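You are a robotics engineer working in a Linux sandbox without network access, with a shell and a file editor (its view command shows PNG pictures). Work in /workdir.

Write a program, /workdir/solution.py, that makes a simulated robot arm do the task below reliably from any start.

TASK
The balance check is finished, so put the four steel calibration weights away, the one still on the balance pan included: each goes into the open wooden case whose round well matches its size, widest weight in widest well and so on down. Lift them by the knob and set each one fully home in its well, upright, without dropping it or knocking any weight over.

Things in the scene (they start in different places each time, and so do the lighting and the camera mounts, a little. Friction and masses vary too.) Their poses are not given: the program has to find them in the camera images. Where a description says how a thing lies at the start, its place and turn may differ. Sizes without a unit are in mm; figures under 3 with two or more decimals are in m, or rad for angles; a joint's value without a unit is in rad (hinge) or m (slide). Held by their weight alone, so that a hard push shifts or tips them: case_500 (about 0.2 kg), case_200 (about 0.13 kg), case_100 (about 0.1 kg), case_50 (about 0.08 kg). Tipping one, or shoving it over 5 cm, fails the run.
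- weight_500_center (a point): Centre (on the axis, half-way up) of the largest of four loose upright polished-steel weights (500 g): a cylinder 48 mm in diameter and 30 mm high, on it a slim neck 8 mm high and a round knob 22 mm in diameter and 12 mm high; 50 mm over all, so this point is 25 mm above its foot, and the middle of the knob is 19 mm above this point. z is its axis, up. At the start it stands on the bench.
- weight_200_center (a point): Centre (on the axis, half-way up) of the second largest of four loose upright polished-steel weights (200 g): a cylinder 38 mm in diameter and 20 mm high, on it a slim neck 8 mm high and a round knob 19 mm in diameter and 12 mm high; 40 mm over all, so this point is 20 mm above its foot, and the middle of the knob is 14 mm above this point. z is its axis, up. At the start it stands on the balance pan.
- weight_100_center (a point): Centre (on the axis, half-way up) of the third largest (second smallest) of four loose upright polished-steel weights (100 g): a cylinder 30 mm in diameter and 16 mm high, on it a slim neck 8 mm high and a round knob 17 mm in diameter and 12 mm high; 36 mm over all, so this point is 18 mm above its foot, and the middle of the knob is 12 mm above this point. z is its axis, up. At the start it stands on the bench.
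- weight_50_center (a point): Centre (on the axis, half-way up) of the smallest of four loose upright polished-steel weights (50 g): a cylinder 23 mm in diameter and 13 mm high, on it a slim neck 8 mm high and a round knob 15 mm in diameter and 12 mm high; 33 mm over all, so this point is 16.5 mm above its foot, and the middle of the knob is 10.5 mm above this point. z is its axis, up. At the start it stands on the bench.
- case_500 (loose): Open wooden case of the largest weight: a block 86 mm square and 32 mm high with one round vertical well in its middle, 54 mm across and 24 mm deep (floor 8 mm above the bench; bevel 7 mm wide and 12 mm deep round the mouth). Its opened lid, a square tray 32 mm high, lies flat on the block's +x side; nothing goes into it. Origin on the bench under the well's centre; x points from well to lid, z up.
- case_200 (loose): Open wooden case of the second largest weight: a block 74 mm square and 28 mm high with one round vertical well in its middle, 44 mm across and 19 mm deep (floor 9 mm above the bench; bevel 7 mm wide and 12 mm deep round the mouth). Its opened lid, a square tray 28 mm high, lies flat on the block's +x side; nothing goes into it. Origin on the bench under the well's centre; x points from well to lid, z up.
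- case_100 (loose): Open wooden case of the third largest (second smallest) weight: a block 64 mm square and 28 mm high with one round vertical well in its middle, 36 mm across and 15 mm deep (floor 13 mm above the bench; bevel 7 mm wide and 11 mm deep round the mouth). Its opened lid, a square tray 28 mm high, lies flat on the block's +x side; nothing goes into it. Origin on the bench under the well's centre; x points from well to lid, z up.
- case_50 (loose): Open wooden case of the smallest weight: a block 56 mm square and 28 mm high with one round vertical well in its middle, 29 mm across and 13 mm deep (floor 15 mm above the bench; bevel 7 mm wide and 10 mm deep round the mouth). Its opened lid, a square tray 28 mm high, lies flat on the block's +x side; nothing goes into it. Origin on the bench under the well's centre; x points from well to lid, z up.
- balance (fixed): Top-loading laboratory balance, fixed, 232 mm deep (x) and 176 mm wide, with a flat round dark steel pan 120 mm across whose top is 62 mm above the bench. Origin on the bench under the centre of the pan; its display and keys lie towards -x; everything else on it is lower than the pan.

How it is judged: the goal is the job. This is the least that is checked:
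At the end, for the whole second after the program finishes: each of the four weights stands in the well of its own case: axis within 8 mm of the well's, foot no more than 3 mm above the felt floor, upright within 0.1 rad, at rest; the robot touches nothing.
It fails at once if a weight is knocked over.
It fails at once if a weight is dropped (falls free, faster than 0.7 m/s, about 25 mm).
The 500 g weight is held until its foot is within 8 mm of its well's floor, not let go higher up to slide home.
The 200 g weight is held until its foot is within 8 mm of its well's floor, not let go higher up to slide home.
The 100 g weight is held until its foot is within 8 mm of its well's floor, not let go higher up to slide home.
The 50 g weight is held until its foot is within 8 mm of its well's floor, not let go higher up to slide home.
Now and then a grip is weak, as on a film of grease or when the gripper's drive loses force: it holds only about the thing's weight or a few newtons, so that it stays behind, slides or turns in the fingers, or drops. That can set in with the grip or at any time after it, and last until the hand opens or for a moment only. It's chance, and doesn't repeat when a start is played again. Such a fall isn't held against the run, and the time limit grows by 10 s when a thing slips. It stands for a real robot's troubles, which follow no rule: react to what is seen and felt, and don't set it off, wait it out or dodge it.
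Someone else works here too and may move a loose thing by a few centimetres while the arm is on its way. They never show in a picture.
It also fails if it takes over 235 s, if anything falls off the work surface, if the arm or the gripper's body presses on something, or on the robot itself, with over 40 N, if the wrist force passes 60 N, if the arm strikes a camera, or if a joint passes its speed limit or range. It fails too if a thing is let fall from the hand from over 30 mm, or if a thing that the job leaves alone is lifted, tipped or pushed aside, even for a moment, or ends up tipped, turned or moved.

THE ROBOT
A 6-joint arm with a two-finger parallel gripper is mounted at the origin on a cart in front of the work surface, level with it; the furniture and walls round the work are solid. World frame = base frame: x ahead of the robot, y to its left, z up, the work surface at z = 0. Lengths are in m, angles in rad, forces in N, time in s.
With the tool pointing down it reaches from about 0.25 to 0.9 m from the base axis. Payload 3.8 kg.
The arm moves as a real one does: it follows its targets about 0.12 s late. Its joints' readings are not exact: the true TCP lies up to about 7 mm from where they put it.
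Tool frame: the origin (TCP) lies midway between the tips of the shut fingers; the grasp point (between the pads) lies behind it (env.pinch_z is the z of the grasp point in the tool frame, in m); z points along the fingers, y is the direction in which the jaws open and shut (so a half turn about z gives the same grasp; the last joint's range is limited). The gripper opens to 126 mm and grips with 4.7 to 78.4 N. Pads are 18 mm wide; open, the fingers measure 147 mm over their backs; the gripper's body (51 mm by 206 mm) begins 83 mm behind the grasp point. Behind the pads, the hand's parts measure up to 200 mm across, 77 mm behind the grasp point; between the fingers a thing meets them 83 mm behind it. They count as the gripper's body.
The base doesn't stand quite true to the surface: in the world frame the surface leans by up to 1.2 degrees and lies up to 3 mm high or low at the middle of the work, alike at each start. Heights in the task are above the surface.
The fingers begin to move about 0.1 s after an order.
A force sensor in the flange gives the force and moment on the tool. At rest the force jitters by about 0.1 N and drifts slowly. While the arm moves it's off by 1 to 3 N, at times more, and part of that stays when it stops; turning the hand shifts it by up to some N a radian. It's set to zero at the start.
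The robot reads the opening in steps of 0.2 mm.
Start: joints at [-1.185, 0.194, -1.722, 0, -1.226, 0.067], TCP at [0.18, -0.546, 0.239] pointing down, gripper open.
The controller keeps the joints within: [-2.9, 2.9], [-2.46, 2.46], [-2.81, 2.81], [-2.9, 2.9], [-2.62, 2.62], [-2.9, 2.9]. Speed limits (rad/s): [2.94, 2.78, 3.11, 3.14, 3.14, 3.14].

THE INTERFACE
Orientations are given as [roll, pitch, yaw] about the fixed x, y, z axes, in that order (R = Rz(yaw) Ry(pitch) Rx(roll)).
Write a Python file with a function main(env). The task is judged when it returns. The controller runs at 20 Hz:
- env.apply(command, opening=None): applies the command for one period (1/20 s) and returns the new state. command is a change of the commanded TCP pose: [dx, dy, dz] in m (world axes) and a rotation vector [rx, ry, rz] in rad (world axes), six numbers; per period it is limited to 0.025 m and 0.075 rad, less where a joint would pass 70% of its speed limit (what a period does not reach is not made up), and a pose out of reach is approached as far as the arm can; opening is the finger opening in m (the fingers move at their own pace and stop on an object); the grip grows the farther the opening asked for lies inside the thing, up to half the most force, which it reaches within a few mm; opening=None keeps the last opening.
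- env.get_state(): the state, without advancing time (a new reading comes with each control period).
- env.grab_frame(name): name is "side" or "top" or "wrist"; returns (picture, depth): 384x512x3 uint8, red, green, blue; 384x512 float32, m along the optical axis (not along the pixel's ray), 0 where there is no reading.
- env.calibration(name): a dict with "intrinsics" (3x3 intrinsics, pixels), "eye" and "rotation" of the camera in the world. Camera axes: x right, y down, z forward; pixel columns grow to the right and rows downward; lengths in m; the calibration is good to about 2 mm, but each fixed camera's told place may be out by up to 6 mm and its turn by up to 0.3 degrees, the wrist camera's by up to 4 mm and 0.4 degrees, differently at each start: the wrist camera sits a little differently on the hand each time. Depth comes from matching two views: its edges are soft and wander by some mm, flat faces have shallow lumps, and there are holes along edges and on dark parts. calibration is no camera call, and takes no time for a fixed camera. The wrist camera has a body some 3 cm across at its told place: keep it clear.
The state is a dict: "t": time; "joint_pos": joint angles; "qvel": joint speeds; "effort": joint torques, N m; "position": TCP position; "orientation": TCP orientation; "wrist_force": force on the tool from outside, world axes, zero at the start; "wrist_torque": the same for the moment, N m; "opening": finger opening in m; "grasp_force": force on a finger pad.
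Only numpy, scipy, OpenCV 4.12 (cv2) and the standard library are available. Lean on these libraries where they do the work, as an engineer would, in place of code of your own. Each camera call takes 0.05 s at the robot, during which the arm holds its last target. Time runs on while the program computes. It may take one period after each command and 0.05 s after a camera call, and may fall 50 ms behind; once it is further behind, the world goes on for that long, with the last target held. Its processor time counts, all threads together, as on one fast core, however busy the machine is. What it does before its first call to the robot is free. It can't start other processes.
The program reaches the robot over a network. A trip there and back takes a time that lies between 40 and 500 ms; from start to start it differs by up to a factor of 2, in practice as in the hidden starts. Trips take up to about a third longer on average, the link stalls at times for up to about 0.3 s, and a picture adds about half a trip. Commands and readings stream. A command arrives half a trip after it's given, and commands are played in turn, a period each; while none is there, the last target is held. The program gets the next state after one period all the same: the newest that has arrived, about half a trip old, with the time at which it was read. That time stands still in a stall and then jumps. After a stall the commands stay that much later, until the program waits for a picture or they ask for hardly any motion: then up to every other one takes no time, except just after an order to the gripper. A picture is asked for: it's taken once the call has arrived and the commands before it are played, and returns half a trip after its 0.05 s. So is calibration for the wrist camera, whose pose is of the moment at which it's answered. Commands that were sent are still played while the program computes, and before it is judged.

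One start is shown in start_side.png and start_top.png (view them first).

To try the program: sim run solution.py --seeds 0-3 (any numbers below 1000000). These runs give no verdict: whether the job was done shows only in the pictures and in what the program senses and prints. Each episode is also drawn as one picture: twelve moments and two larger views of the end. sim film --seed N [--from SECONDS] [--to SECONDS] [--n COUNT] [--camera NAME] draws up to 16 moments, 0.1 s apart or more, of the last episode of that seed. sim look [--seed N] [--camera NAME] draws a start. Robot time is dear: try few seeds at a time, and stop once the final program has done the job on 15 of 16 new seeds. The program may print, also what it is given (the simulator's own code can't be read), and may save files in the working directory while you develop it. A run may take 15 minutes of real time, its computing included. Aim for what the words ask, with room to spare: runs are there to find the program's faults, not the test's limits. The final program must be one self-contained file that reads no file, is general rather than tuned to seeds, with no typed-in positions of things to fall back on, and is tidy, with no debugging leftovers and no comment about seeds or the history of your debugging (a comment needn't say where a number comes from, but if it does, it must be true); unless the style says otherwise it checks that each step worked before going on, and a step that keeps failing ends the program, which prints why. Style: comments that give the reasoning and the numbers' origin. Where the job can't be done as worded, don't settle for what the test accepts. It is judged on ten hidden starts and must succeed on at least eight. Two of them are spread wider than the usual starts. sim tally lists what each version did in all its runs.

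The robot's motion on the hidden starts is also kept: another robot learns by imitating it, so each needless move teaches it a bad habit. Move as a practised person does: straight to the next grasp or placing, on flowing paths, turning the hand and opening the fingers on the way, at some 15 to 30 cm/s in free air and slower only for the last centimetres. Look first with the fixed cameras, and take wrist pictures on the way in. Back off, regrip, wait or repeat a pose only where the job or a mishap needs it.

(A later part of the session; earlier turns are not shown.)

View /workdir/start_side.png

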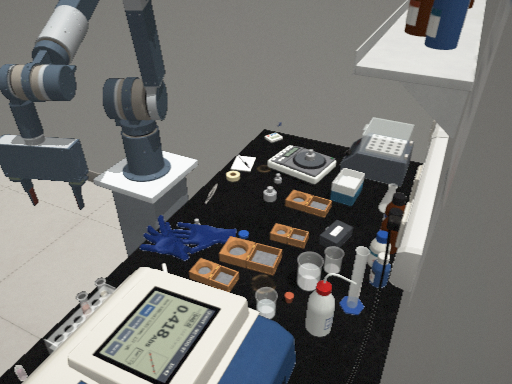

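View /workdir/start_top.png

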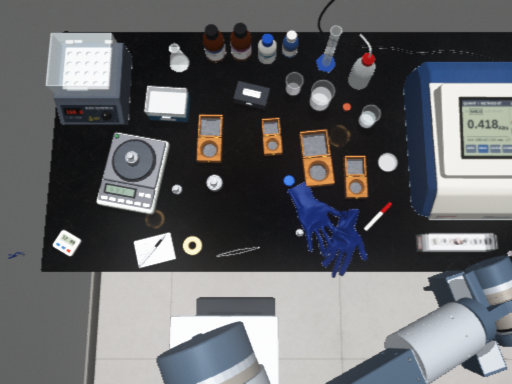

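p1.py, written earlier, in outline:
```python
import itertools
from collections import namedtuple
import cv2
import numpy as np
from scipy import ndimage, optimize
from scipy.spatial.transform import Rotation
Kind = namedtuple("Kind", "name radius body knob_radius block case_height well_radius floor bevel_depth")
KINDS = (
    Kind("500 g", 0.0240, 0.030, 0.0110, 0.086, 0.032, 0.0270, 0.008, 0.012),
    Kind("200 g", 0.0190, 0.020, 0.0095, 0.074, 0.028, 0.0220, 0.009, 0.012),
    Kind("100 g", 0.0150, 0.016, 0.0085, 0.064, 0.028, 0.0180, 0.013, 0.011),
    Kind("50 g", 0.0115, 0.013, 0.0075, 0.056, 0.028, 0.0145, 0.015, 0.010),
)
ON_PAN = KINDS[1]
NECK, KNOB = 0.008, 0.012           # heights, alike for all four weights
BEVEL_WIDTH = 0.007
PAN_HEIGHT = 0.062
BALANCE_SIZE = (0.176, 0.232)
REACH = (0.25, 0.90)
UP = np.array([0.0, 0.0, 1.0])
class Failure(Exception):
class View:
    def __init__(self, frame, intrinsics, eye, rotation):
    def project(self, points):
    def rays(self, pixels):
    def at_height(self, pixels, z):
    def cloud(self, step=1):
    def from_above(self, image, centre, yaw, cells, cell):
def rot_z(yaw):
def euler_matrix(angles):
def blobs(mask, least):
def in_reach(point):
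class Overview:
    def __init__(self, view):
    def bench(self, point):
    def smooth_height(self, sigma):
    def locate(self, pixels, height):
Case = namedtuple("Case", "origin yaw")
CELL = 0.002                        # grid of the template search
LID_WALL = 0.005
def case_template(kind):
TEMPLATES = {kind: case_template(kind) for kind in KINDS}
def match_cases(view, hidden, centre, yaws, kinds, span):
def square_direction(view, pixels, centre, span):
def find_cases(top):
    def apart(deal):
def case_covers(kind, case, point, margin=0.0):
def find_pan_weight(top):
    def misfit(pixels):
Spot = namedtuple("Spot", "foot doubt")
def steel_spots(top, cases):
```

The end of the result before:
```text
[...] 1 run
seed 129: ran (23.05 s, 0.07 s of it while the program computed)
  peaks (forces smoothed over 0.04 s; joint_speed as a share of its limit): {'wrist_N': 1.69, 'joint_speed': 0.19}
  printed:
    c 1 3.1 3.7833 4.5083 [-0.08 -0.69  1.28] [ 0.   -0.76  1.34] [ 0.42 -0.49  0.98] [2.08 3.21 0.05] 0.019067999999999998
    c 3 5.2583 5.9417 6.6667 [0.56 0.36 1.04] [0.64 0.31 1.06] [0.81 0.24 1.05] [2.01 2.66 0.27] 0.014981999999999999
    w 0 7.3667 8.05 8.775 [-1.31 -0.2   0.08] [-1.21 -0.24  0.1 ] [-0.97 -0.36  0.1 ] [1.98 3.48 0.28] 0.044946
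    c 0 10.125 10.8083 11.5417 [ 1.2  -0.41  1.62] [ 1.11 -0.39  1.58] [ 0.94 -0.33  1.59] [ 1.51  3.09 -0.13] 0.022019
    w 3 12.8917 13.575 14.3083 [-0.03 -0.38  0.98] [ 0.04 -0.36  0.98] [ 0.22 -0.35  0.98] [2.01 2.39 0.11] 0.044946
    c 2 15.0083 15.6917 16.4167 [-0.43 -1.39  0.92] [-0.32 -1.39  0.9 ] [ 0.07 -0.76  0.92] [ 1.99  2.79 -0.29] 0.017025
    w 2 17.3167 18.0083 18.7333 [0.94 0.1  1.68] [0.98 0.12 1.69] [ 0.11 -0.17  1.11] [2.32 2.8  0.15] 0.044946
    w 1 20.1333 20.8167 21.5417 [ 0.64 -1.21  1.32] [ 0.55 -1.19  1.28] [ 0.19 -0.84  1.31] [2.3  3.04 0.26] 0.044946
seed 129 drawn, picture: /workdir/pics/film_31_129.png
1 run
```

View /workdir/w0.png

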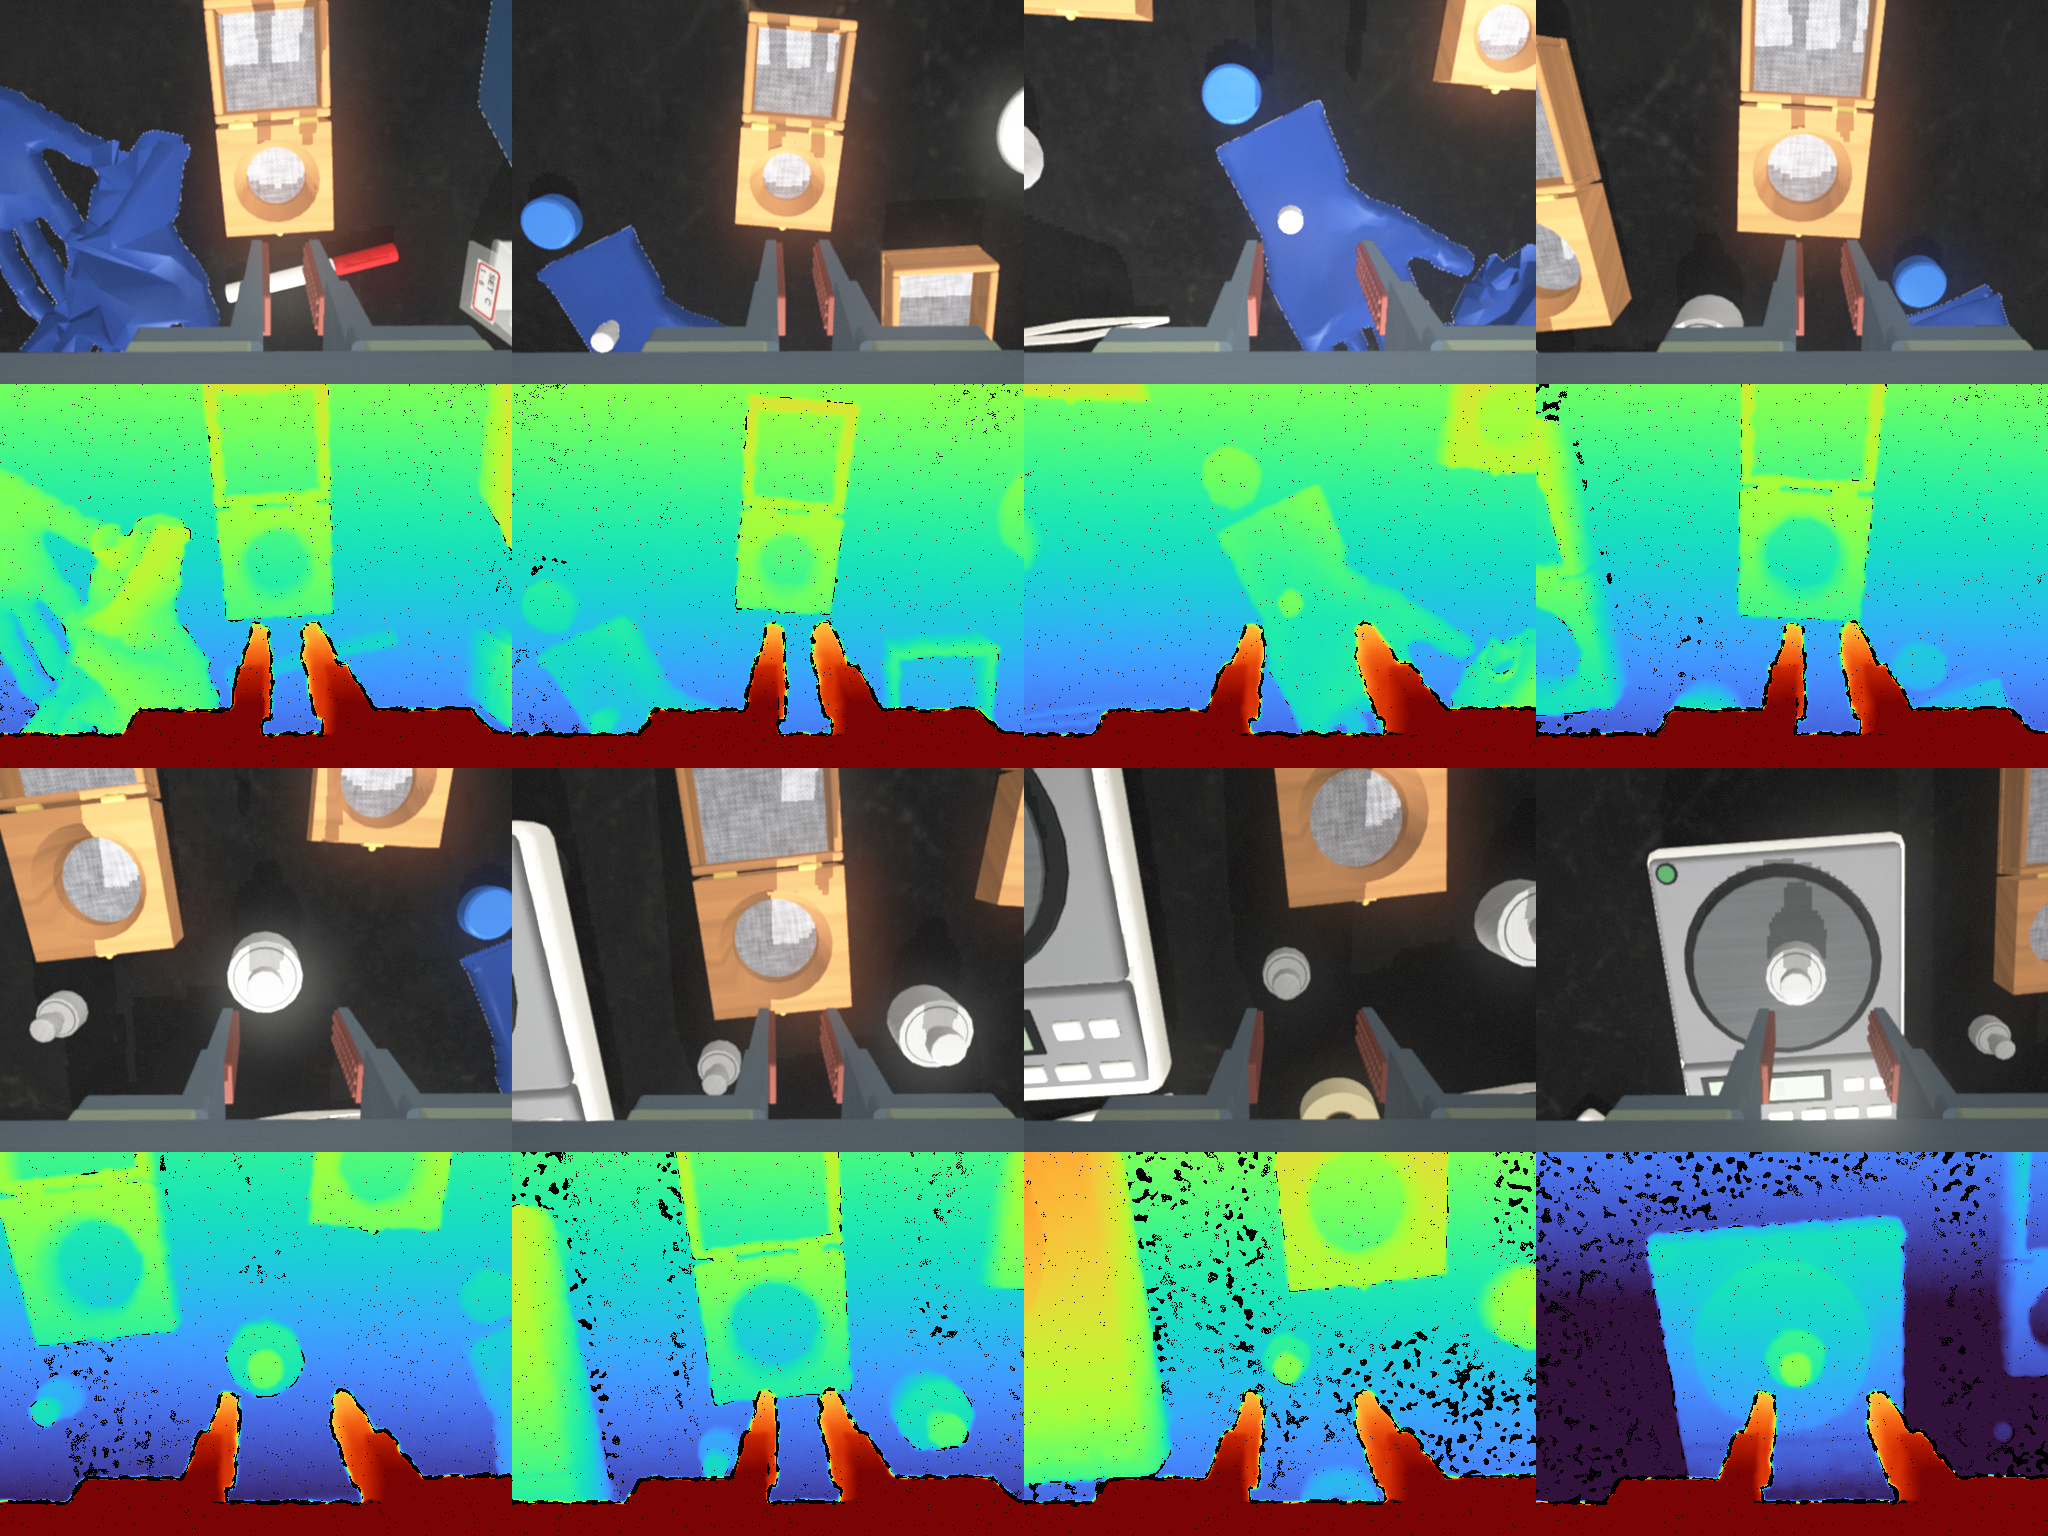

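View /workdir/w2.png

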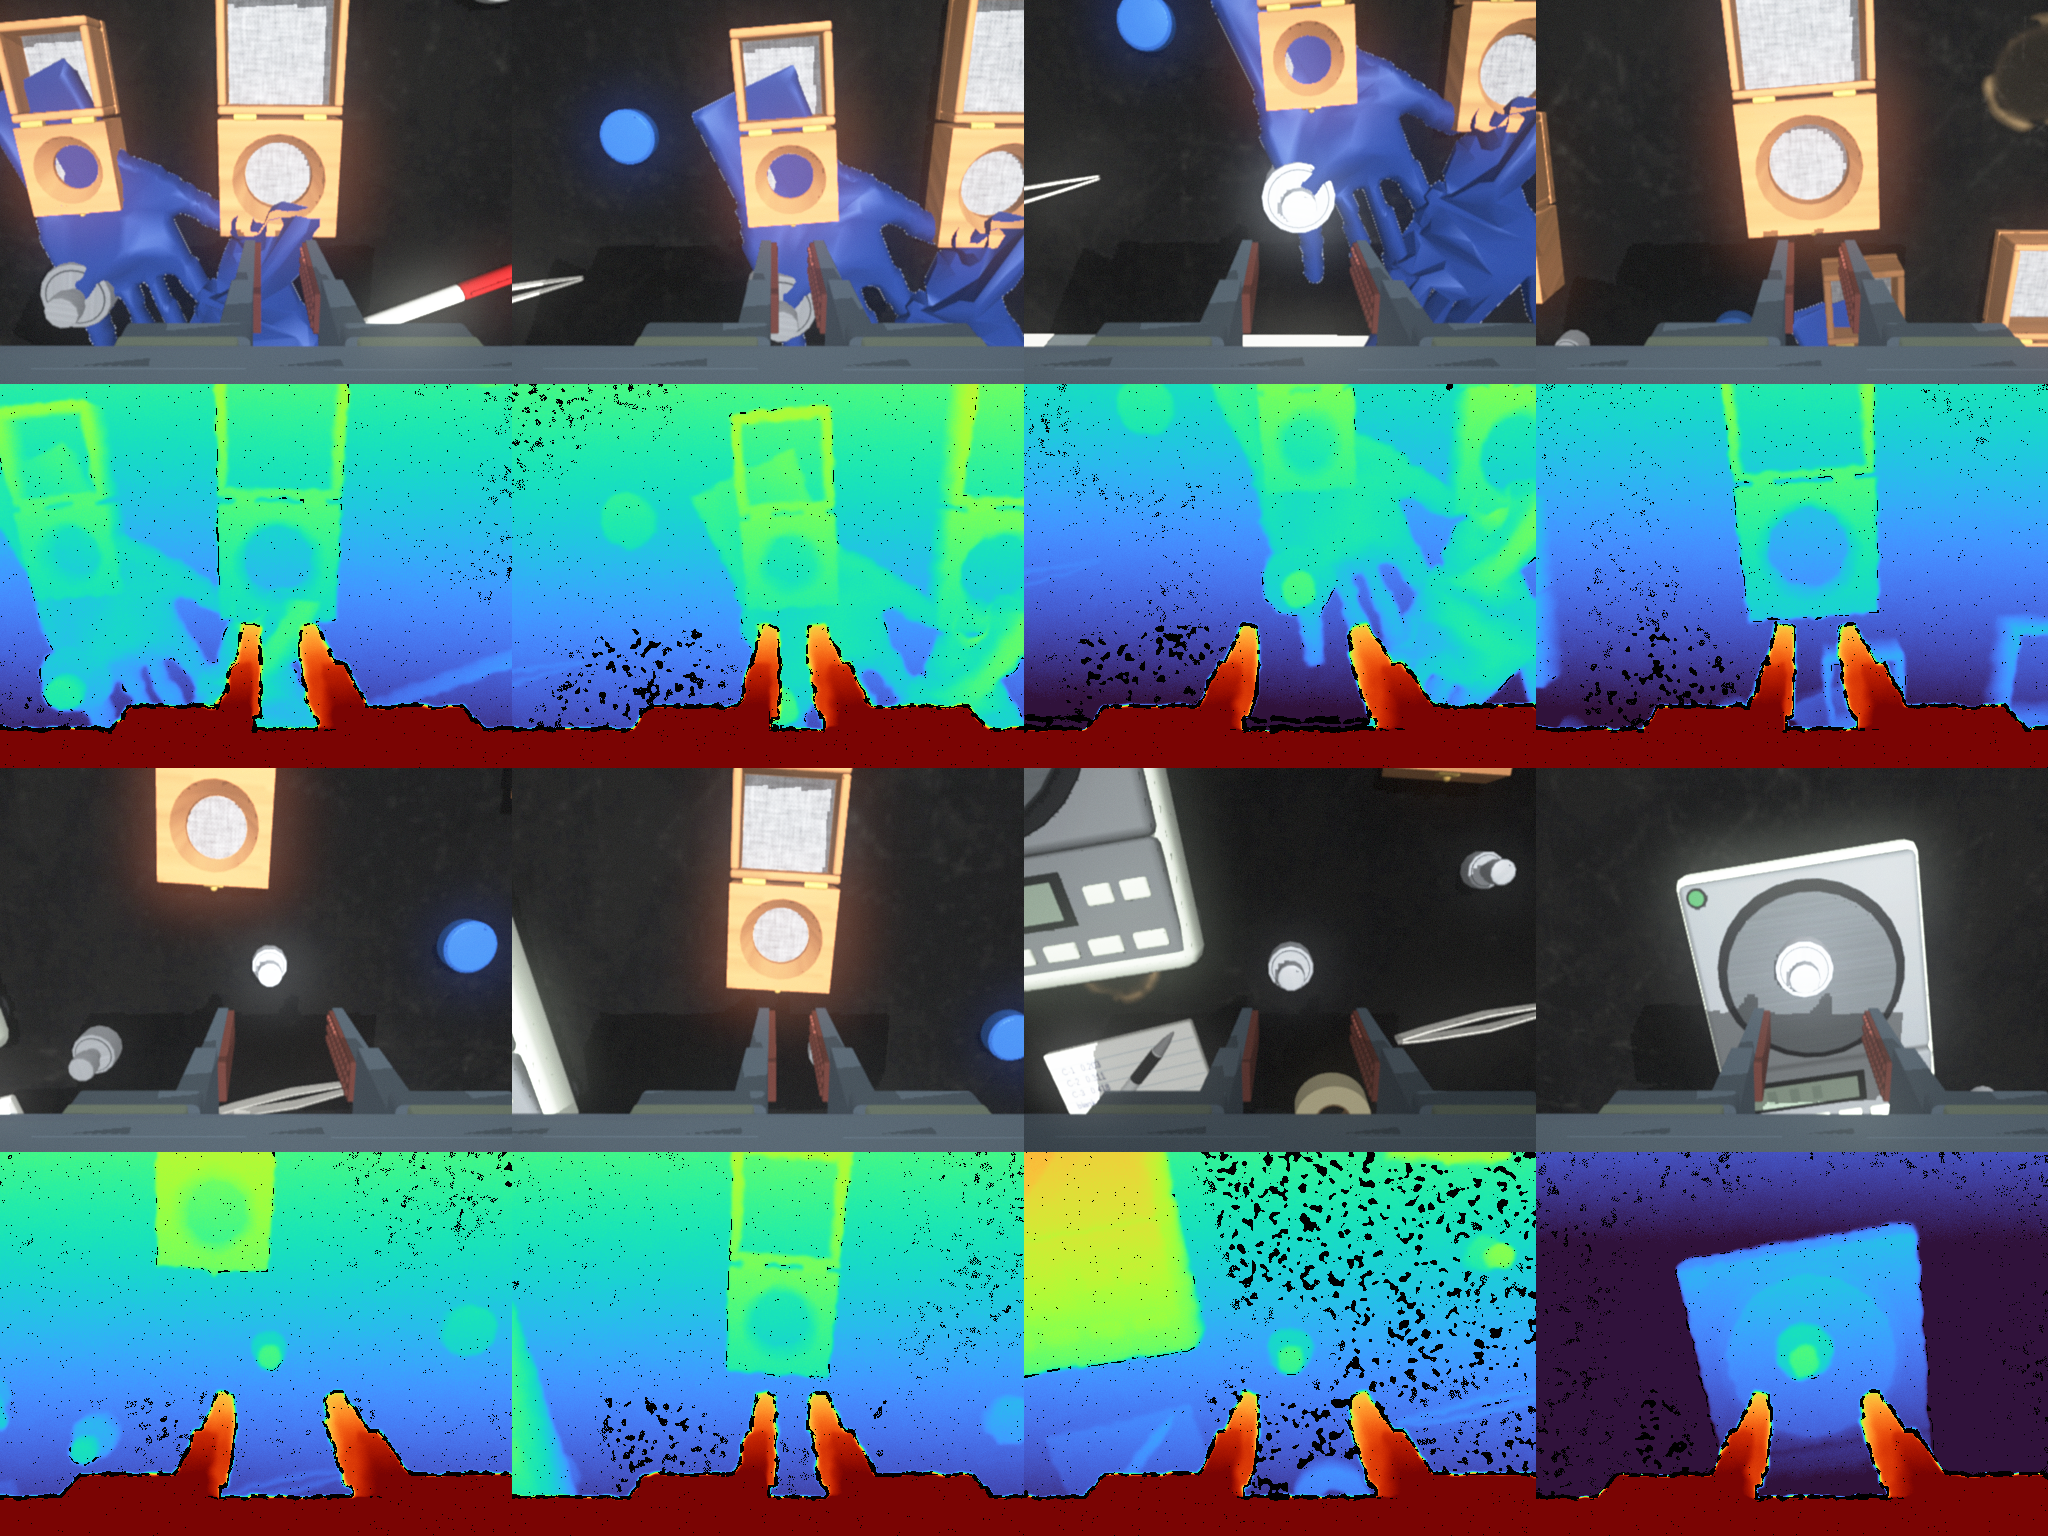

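```bash
cd /workdir; cat > v4.py <<'E'
import pickle,glob
from p1 import *
np.set_printoptions(suppress=True,linewidth=200,precision=2)
W=[pickle.load(open(f,'rb')) for f in sorted(glob.glob('data/w_*'))]
def mount(w):
    R=euler_matrix(w['s0']['orientation']);return R.T@(w['wc']['eye']-w['s0']['position']),R.T@euler_matrix(w['wc']['rotation'])
def mk(w,e,n='2'):
    t,Rm=mount(w);s=e['s'+n];R=euler_matrix(s['orientation'])
    return View(e['f'+n],w['wc']['intrinsics'],s['position']+R@t,R@Rm)
if __name__=='__main__':
  rows=[];fr=[]
  for w in W:
    print(mount(w)[0]*1000,Rotation.from_matrix(mount(w)[1]).as_euler('xyz',degrees=True));r=[];rd=[]
    for e in w['out']:
        v=mk(w,e);P=v.cloud();k=KINDS[e['k']]
        a,b=[cv2.cvtColor(e[n][0],cv2.COLOR_RGB2GRAY)[:230].astype('f4') for n in('f1','f2')]
        m=(v.value<65)&(abs(P[...,2])<.012);p=P[m];A=np.c_[np.ones(len(p)),p[:,:2]-e['p'][:2]];c=np.linalg.lstsq(A,p[:,2])[0]
        print(e['typ'],e['k'],'shift',np.round(cv2.phaseCorrelate(a,b)[0],2),'plane',c*1e3,round(np.std(A@c-p[:,2])*1e3,2),np.degrees(e['s2']['orientation']))
        if e['typ']=='w':
            r.append(cv2.resize(v.rgb[150:260,210:320,::-1],None,fx=4,fy=4,interpolation=0))
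            h=cv2.applyColorMap(np.clip(np.nan_to_num(P[...,2]-e['p'][2]-k.body+.015)/.045*255,0,255).astype('u1'),cv2.COLORMAP_TURBO)
            rd.append(cv2.resize(h[150:260,210:320],None,fx=4,fy=4,interpolation=0))
    rows+=[np.hstack(r),np.hstack(rd)]
    e=[e for e in w['out'] if e['typ']=='w'];fr.append(np.hstack([cv2.resize(x['f2'][0][225:360,200:400,::-1],None,fx=4.5,fy=4.5,interpolation=0) for x in (e[0],e[2])]))
  cv2.imwrite('a.png',np.vstack(rows[:4]));cv2.imwrite('b.png',np.vstack(fr))
  for q,s in W[0]['log'][30:100]:print(round(s['t'],3),q*1e3,s['position']*1e3,s['wrist_force'],round(s['opening']*1e3,1))
E
python3 v4.py
```

View /workdir/a.png

View /workdir/b.png

```text
[  82.98  -11.51 -179.01] [-16.05  -0.11  89.98]
c 2 shift [1.51 9.78] plane [ 6.81  1.2  -7.17] 0.86 [-180.     -0.11    0.  ]
c 3 shift [ 4.12 10.39] plane [ 5.57  3.88 -6.21] 0.78 [-179.95   -0.09    0.06]
w 3 shift [17.59 -1.38] plane [ 5.08  4.6  -5.39] 0.75 [179.98  -0.26  -0.02]
c 1 shift [5.41 6.64] plane [ 4.24  5.16 -2.84] 0.82 [-179.99    0.02    0.08]
w 0 shift [13.79 -1.17] plane [ 1.99  0.73 -1.58] 0.95 [-180.     -0.12    0.  ]
c 0 shift [4.38 0.02] plane [3.82 5.04 0.26] 0.99 [179.94  -0.01   0.09]
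w 2 shift [ 0.85 -0.48] plane [3.55 4.64 1.55] 0.98 [179.96  -0.08   0.02]
w 1 shift [4.99 0.53] plane [3.34 4.78 2.57] 0.96 [179.99  -0.13   0.07]
[  82.96  -11.51 -178.99] [-16.05  -0.11  89.98]
c 3 shift [ 0.62 10.74] plane [ 5.53  1.33 -6.55] 0.97 [-180.     -0.11   -0.  ]
c 2 shift [4.92 9.22] plane [ 4.52  3.74 -6.64] 0.89 [-179.95   -0.09    0.04]
w 2 shift [ 0.59 -3.41] plane [ 4.54  6.67 -8.67] 1.13 [179.96  -0.21  -0.01]
c 1 shift [2.83 5.92] plane [ 3.2   5.35 -3.68] 0.89 [-179.94   -0.1    -0.02]
w 3 shift [ 4.48 -4.86] plane [ 3.33  5.17 -3.76] 0.83 [179.97  -0.19   0.02]
c 0 shift [3.42 4.92] plane [ 2.44  5.39 -0.5 ] 1.09 [-179.98   -0.09    0.05]
w 0 shift [ 5.67 -0.38] plane [2.51 5.5  0.92] 0.99 [179.98  -0.17   0.03]
w 1 shift [6.22 1.92] plane [2.09 5.08 1.95] 1.07 [179.99  -0.14   0.07]
[  82.96  -11.52 -178.99] [-16.06  -0.11  89.98]
c 1 shift [1.65 5.42] plane [ 2.93 -5.38 -5.85] 0.94 [-179.98   -0.11    0.03]
c 3 shift [14.11  2.13] plane [ 2.66 -3.53 -6.25] 0.85 [-179.97   -0.13    0.09]
w 0 shift [ 0.23 -5.14] plane [ 3.02 -2.64 -7.21] 0.98 [-179.92   -0.01   -0.06]
c 0 shift [2.09 3.57] plane [ 1.93 -2.32 -4.33] 0.84 [-179.97   -0.19   -0.  ]
w 3 shift [ 6.57 -0.56] plane [ 1.44 -2.6  -1.01] 0.9 [-179.99   -0.11    0.03]
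c 2 shift [-1.67  0.88] plane [ 1.08 -2.43 -0.5 ] 0.9 [179.95  -0.09   0.07]
w 2 shift [ 5.96 -7.56] plane [ 0.66 -3.87  1.03] 0.99 [179.98  -0.13   0.11]
w 1 shift [5.57 0.78] plane [ 0.35 -2.73  2.99] 0.91 [-180.     -0.14    0.  ]
2.508 [ 406.94 -463.74   88.89] [ 324.35 -496.68  167.61] [-2.34  3.23  0.1 ] 17.0
2.567 [ 411.31 -462.17   84.83] [ 335.72 -492.61  158.89] [-2.31  2.14  0.58] 17.0
2.617 [ 414.81 -460.91   81.58] [ 345.04 -488.98  151.08] [-0.62  1.52  0.98] 17.0
2.667 [ 417.39 -459.99   79.18] [ 353.88 -485.21  143.04] [-0.09  1.69  0.81] 17.0
2.717 [ 418.98 -459.41   77.69] [ 362.21 -481.38  134.89] [-1.    1.48  0.27] 17.0
2.767 [ 419.52 -459.22   77.19] [ 369.92 -477.51  126.71] [-0.23  0.42  1.35] 17.0
4.183 [ 420.52 -458.55   77.57] [ 419.74 -459.97   78.31] [-2.    1.98  0.28] 17.0
4.233 [ 423.38 -456.62   78.68] [ 419.75 -459.96   78.29] [-1.91  1.73  0.22] 17.0
4.283 [ 427.91 -453.58   80.42] [ 419.75 -459.98   78.31] [-1.61  1.75  0.23] 17.0
4.333 [ 433.91 -449.55   82.67] [ 419.75 -459.98   78.31] [-1.58  1.9   0.18] 17.0
4.342 [ 441.18 -444.66   85.27] [ 419.75 -459.97   78.31] [-1.98  1.51  0.24] 17.0
4.342 [ 449.53 -439.04   88.01] [ 419.75 -459.97   78.31] [-1.98  1.51  0.24] 17.0
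4.483 [ 458.77 -432.83   90.64] [ 419.75 -459.97   78.3 ] [-1.74  1.87  0.09] 17.0
4.533 [ 468.69 -426.16   92.86] [ 419.75 -459.96   78.29] [-1.58  1.91  0.25] 17.0
4.583 [ 479.1  -419.16   94.41] [ 419.76 -459.97   78.31] [-1.9   1.84  0.18] 17.0
4.633 [ 489.8  -411.96   95.09] [ 419.79 -460.01   78.34] [-1.89  1.65  0.06] 17.0
4.683 [ 500.61 -404.7    94.79] [ 419.94 -460.06   78.43] [-1.9   1.68  0.21] 15.9
4.733 [ 511.31 -397.5    93.51] [ 420.35 -459.95   78.55] [-2.06  1.6  -0.14] 15.2
4.783 [ 521.73 -390.5    91.37] [ 421.66 -459.35   78.84] [-2.46  1.96 -0.45] 15.2
4.833 [ 531.65 -383.83   88.59] [ 424.73 -458.01   79.56] [-3.57  1.43 -0.04] 15.0
4.883 [ 540.88 -377.62   85.45] [ 429.71 -455.57   80.91] [-3.23  0.96  0.5 ] 15.0
4.933 [ 549.23 -372.01   82.24] [ 435.53 -451.14   82.87] [-2.86  1.3  -0.16] 15.0
4.983 [ 556.51 -367.12   79.23] [ 442.88 -445.75   85.4 ] [-3.35  0.78 -0.97] 15.0
5.033 [ 562.51 -363.08   76.64] [ 451.69 -439.82   88.45] [-2.67  1.95  0.15] 15.0
5.083 [ 567.03 -360.04   74.65] [ 461.64 -433.63   91.87] [-3.16  1.82  0.72] 15.0
5.133 [ 569.89 -358.12   73.39] [ 472.24 -427.08   95.  ] [-2.69  1.31  0.44] 15.0
5.183 [ 570.89 -357.45   72.94] [ 483.16 -420.19   97.19] [-1.48  1.03  0.41] 15.0
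6.683 [ 569.99 -356.17   73.67] [ 571.56 -357.2    73.41] [-1.94  1.93  0.34] 15.0
6.733 [ 567.46 -352.57   75.71] [ 571.57 -357.2    73.41] [-1.83  1.85  0.47] 15.0
6.783 [ 563.52 -346.98   78.81] [ 571.57 -357.2    73.42] [-1.94  1.94  0.41] 15.0
6.833 [ 558.41 -339.73   82.63] [ 571.56 -357.21   73.41] [-2.09  1.79  0.39] 15.0
6.883 [ 552.37 -331.15   86.64] [ 571.57 -357.21   73.42] [-1.84  1.59  0.35] 15.0
6.933 [ 545.62 -321.57   90.22] [ 571.55 -357.2    73.39] [-2.01  2.    0.26] 15.0
6.983 [ 538.41 -311.33   92.75] [ 571.58 -357.2    73.42] [-1.84  1.75  0.35] 15.0
7.033 [ 530.96 -300.76   93.76] [ 571.57 -357.21   73.4 ] [-1.78  1.85  0.31] 15.0
7.083 [ 523.51 -290.18   93.06] [ 571.43 -357.42   73.41] [-1.86  1.95  0.51] 15.0
7.133 [ 516.3  -279.94   90.82] [ 571.32 -357.63   73.41] [-1.77  1.78  0.22] 15.0
7.183 [ 509.55 -270.36   87.51] [ 571.46 -357.69   74.17] [-1.13  1.46 -0.26] 18.6
7.233 [ 503.51 -261.78   83.74] [ 570.28 -357.04   76.02] [-0.65  1.19 -0.65] 27.2
7.283 [ 498.4  -254.53   80.14] [ 566.43 -354.29   78.63] [-0.5   0.84 -0.09] 37.2
7.333 [ 494.46 -248.94   77.19] [ 560.81 -348.58   81.88] [-0.94  0.61 -1.06] 42.2
7.383 [ 491.93 -245.34   75.26] [ 554.47 -340.79   85.65] [-1.07  0.97 -0.43] 44.0
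7.433 [ 491.03 -244.06   74.57] [ 547.89 -331.67   89.58] [-1.1   1.14  0.13] 44.7
8.858 [ 491.96 -243.23   75.05] [ 492.31 -245.04   76.77] [-2.17  1.38  0.23] 44.9
8.908 [ 494.61 -240.85   76.43] [ 492.32 -245.04   76.78] [-2.24  1.31  0.21] 44.9
8.958 [ 498.79 -237.1    78.58] [ 492.32 -245.04   76.79] [-2.37  1.63 -0.06] 44.9
9.008 [ 504.32 -232.14   81.36] [ 492.13 -244.97   76.66] [-2.32  1.61  0.2 ] 44.9
9.058 [ 511.   -226.15   84.56] [ 491.82 -244.82   76.45] [-2.24  1.41  0.7 ] 44.9
9.108 [ 518.64 -219.3    87.89] [ 491.56 -244.73   76.29] [-2.25  1.59  0.75] 44.9
9.158 [ 527.04 -211.76   91.05] [ 491.44 -244.68   76.21] [-2.16  1.59  0.66] 44.9
9.208 [ 536.02 -203.71   93.7 ] [ 491.45 -244.68   76.21] [-2.14  1.52  0.43] 44.9
9.258 [ 545.38 -195.31   95.54] [ 491.45 -244.68   76.21] [-2.13  1.83  0.74] 44.9
9.308 [ 554.93 -186.74   96.35] [ 491.49 -244.61   76.22] [-2.29  1.24  0.63] 44.9
9.358 [ 564.49 -178.17   96.07] [ 491.86 -243.86   76.21] [-2.07  0.85 -0.01] 41.3
9.408 [ 573.85 -169.77   94.76] [ 492.9  -241.85   76.2 ] [-2.5   0.8   0.53] 32.7
9.458 [ 582.83 -161.71   92.61] [ 495.38 -238.49   76.79] [-2.66  1.19 -0.13] 24.1
9.508 [ 591.23 -154.18   89.92] [ 499.34 -233.77   78.8 ] [-3.79  1.22 -0.69] 20.9
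9.558 [ 598.86 -147.32   87.  ] [ 506.03 -228.3    82.18] [-3.07  1.24 -0.67] 19.5
9.608 [ 605.54 -141.33   84.18] [ 514.66 -222.05   86.25] [-3.09  1.18 -0.26] 19.3
9.658 [ 611.07 -136.38   81.71] [ 524.22 -215.01   90.26] [-2.66  1.65 -0.22] 19.1
9.708 [ 615.26 -132.62   79.79] [ 533.86 -207.2    93.62] [-2.86  1.89  0.59] 19.1
9.758 [ 617.91 -130.24   78.56] [ 543.43 -198.9    96.05] [-1.54  2.53  0.74] 19.1
9.8 [ 618.83 -129.41   78.13] [ 551.44 -191.72   97.28] [-1.79  2.12  1.1 ] 19.1
11.242 [ 617.45 -128.43   79.22] [ 618.52 -129.38   78.1 ] [-1.94  2.26  0.54] 19.1
11.292 [ 613.59 -125.69   82.26] [ 618.53 -129.38   78.1 ] [-1.93  2.18  0.32] 19.1
11.342 [ 607.66 -121.48   86.81] [ 618.52 -129.38   78.1 ] [-1.67  2.2   0.37] 19.1
11.392 [ 600.07 -116.09   92.19] [ 618.52 -129.37   78.09] [-2.04  2.38  0.36] 19.1
11.442 [ 591.24 -109.83   97.51] [ 618.53 -129.38   78.11] [-1.56  2.26  0.43] 19.1
11.492 [ 581.58 -102.97  101.77] [ 618.53 -129.38   78.11] [-2.08  2.07  0.47] 19.1
11.542 [571.51 -95.83 104.16] [ 618.52 -129.38   78.15] [-1.86  2.12 -0.12] 19.1
```

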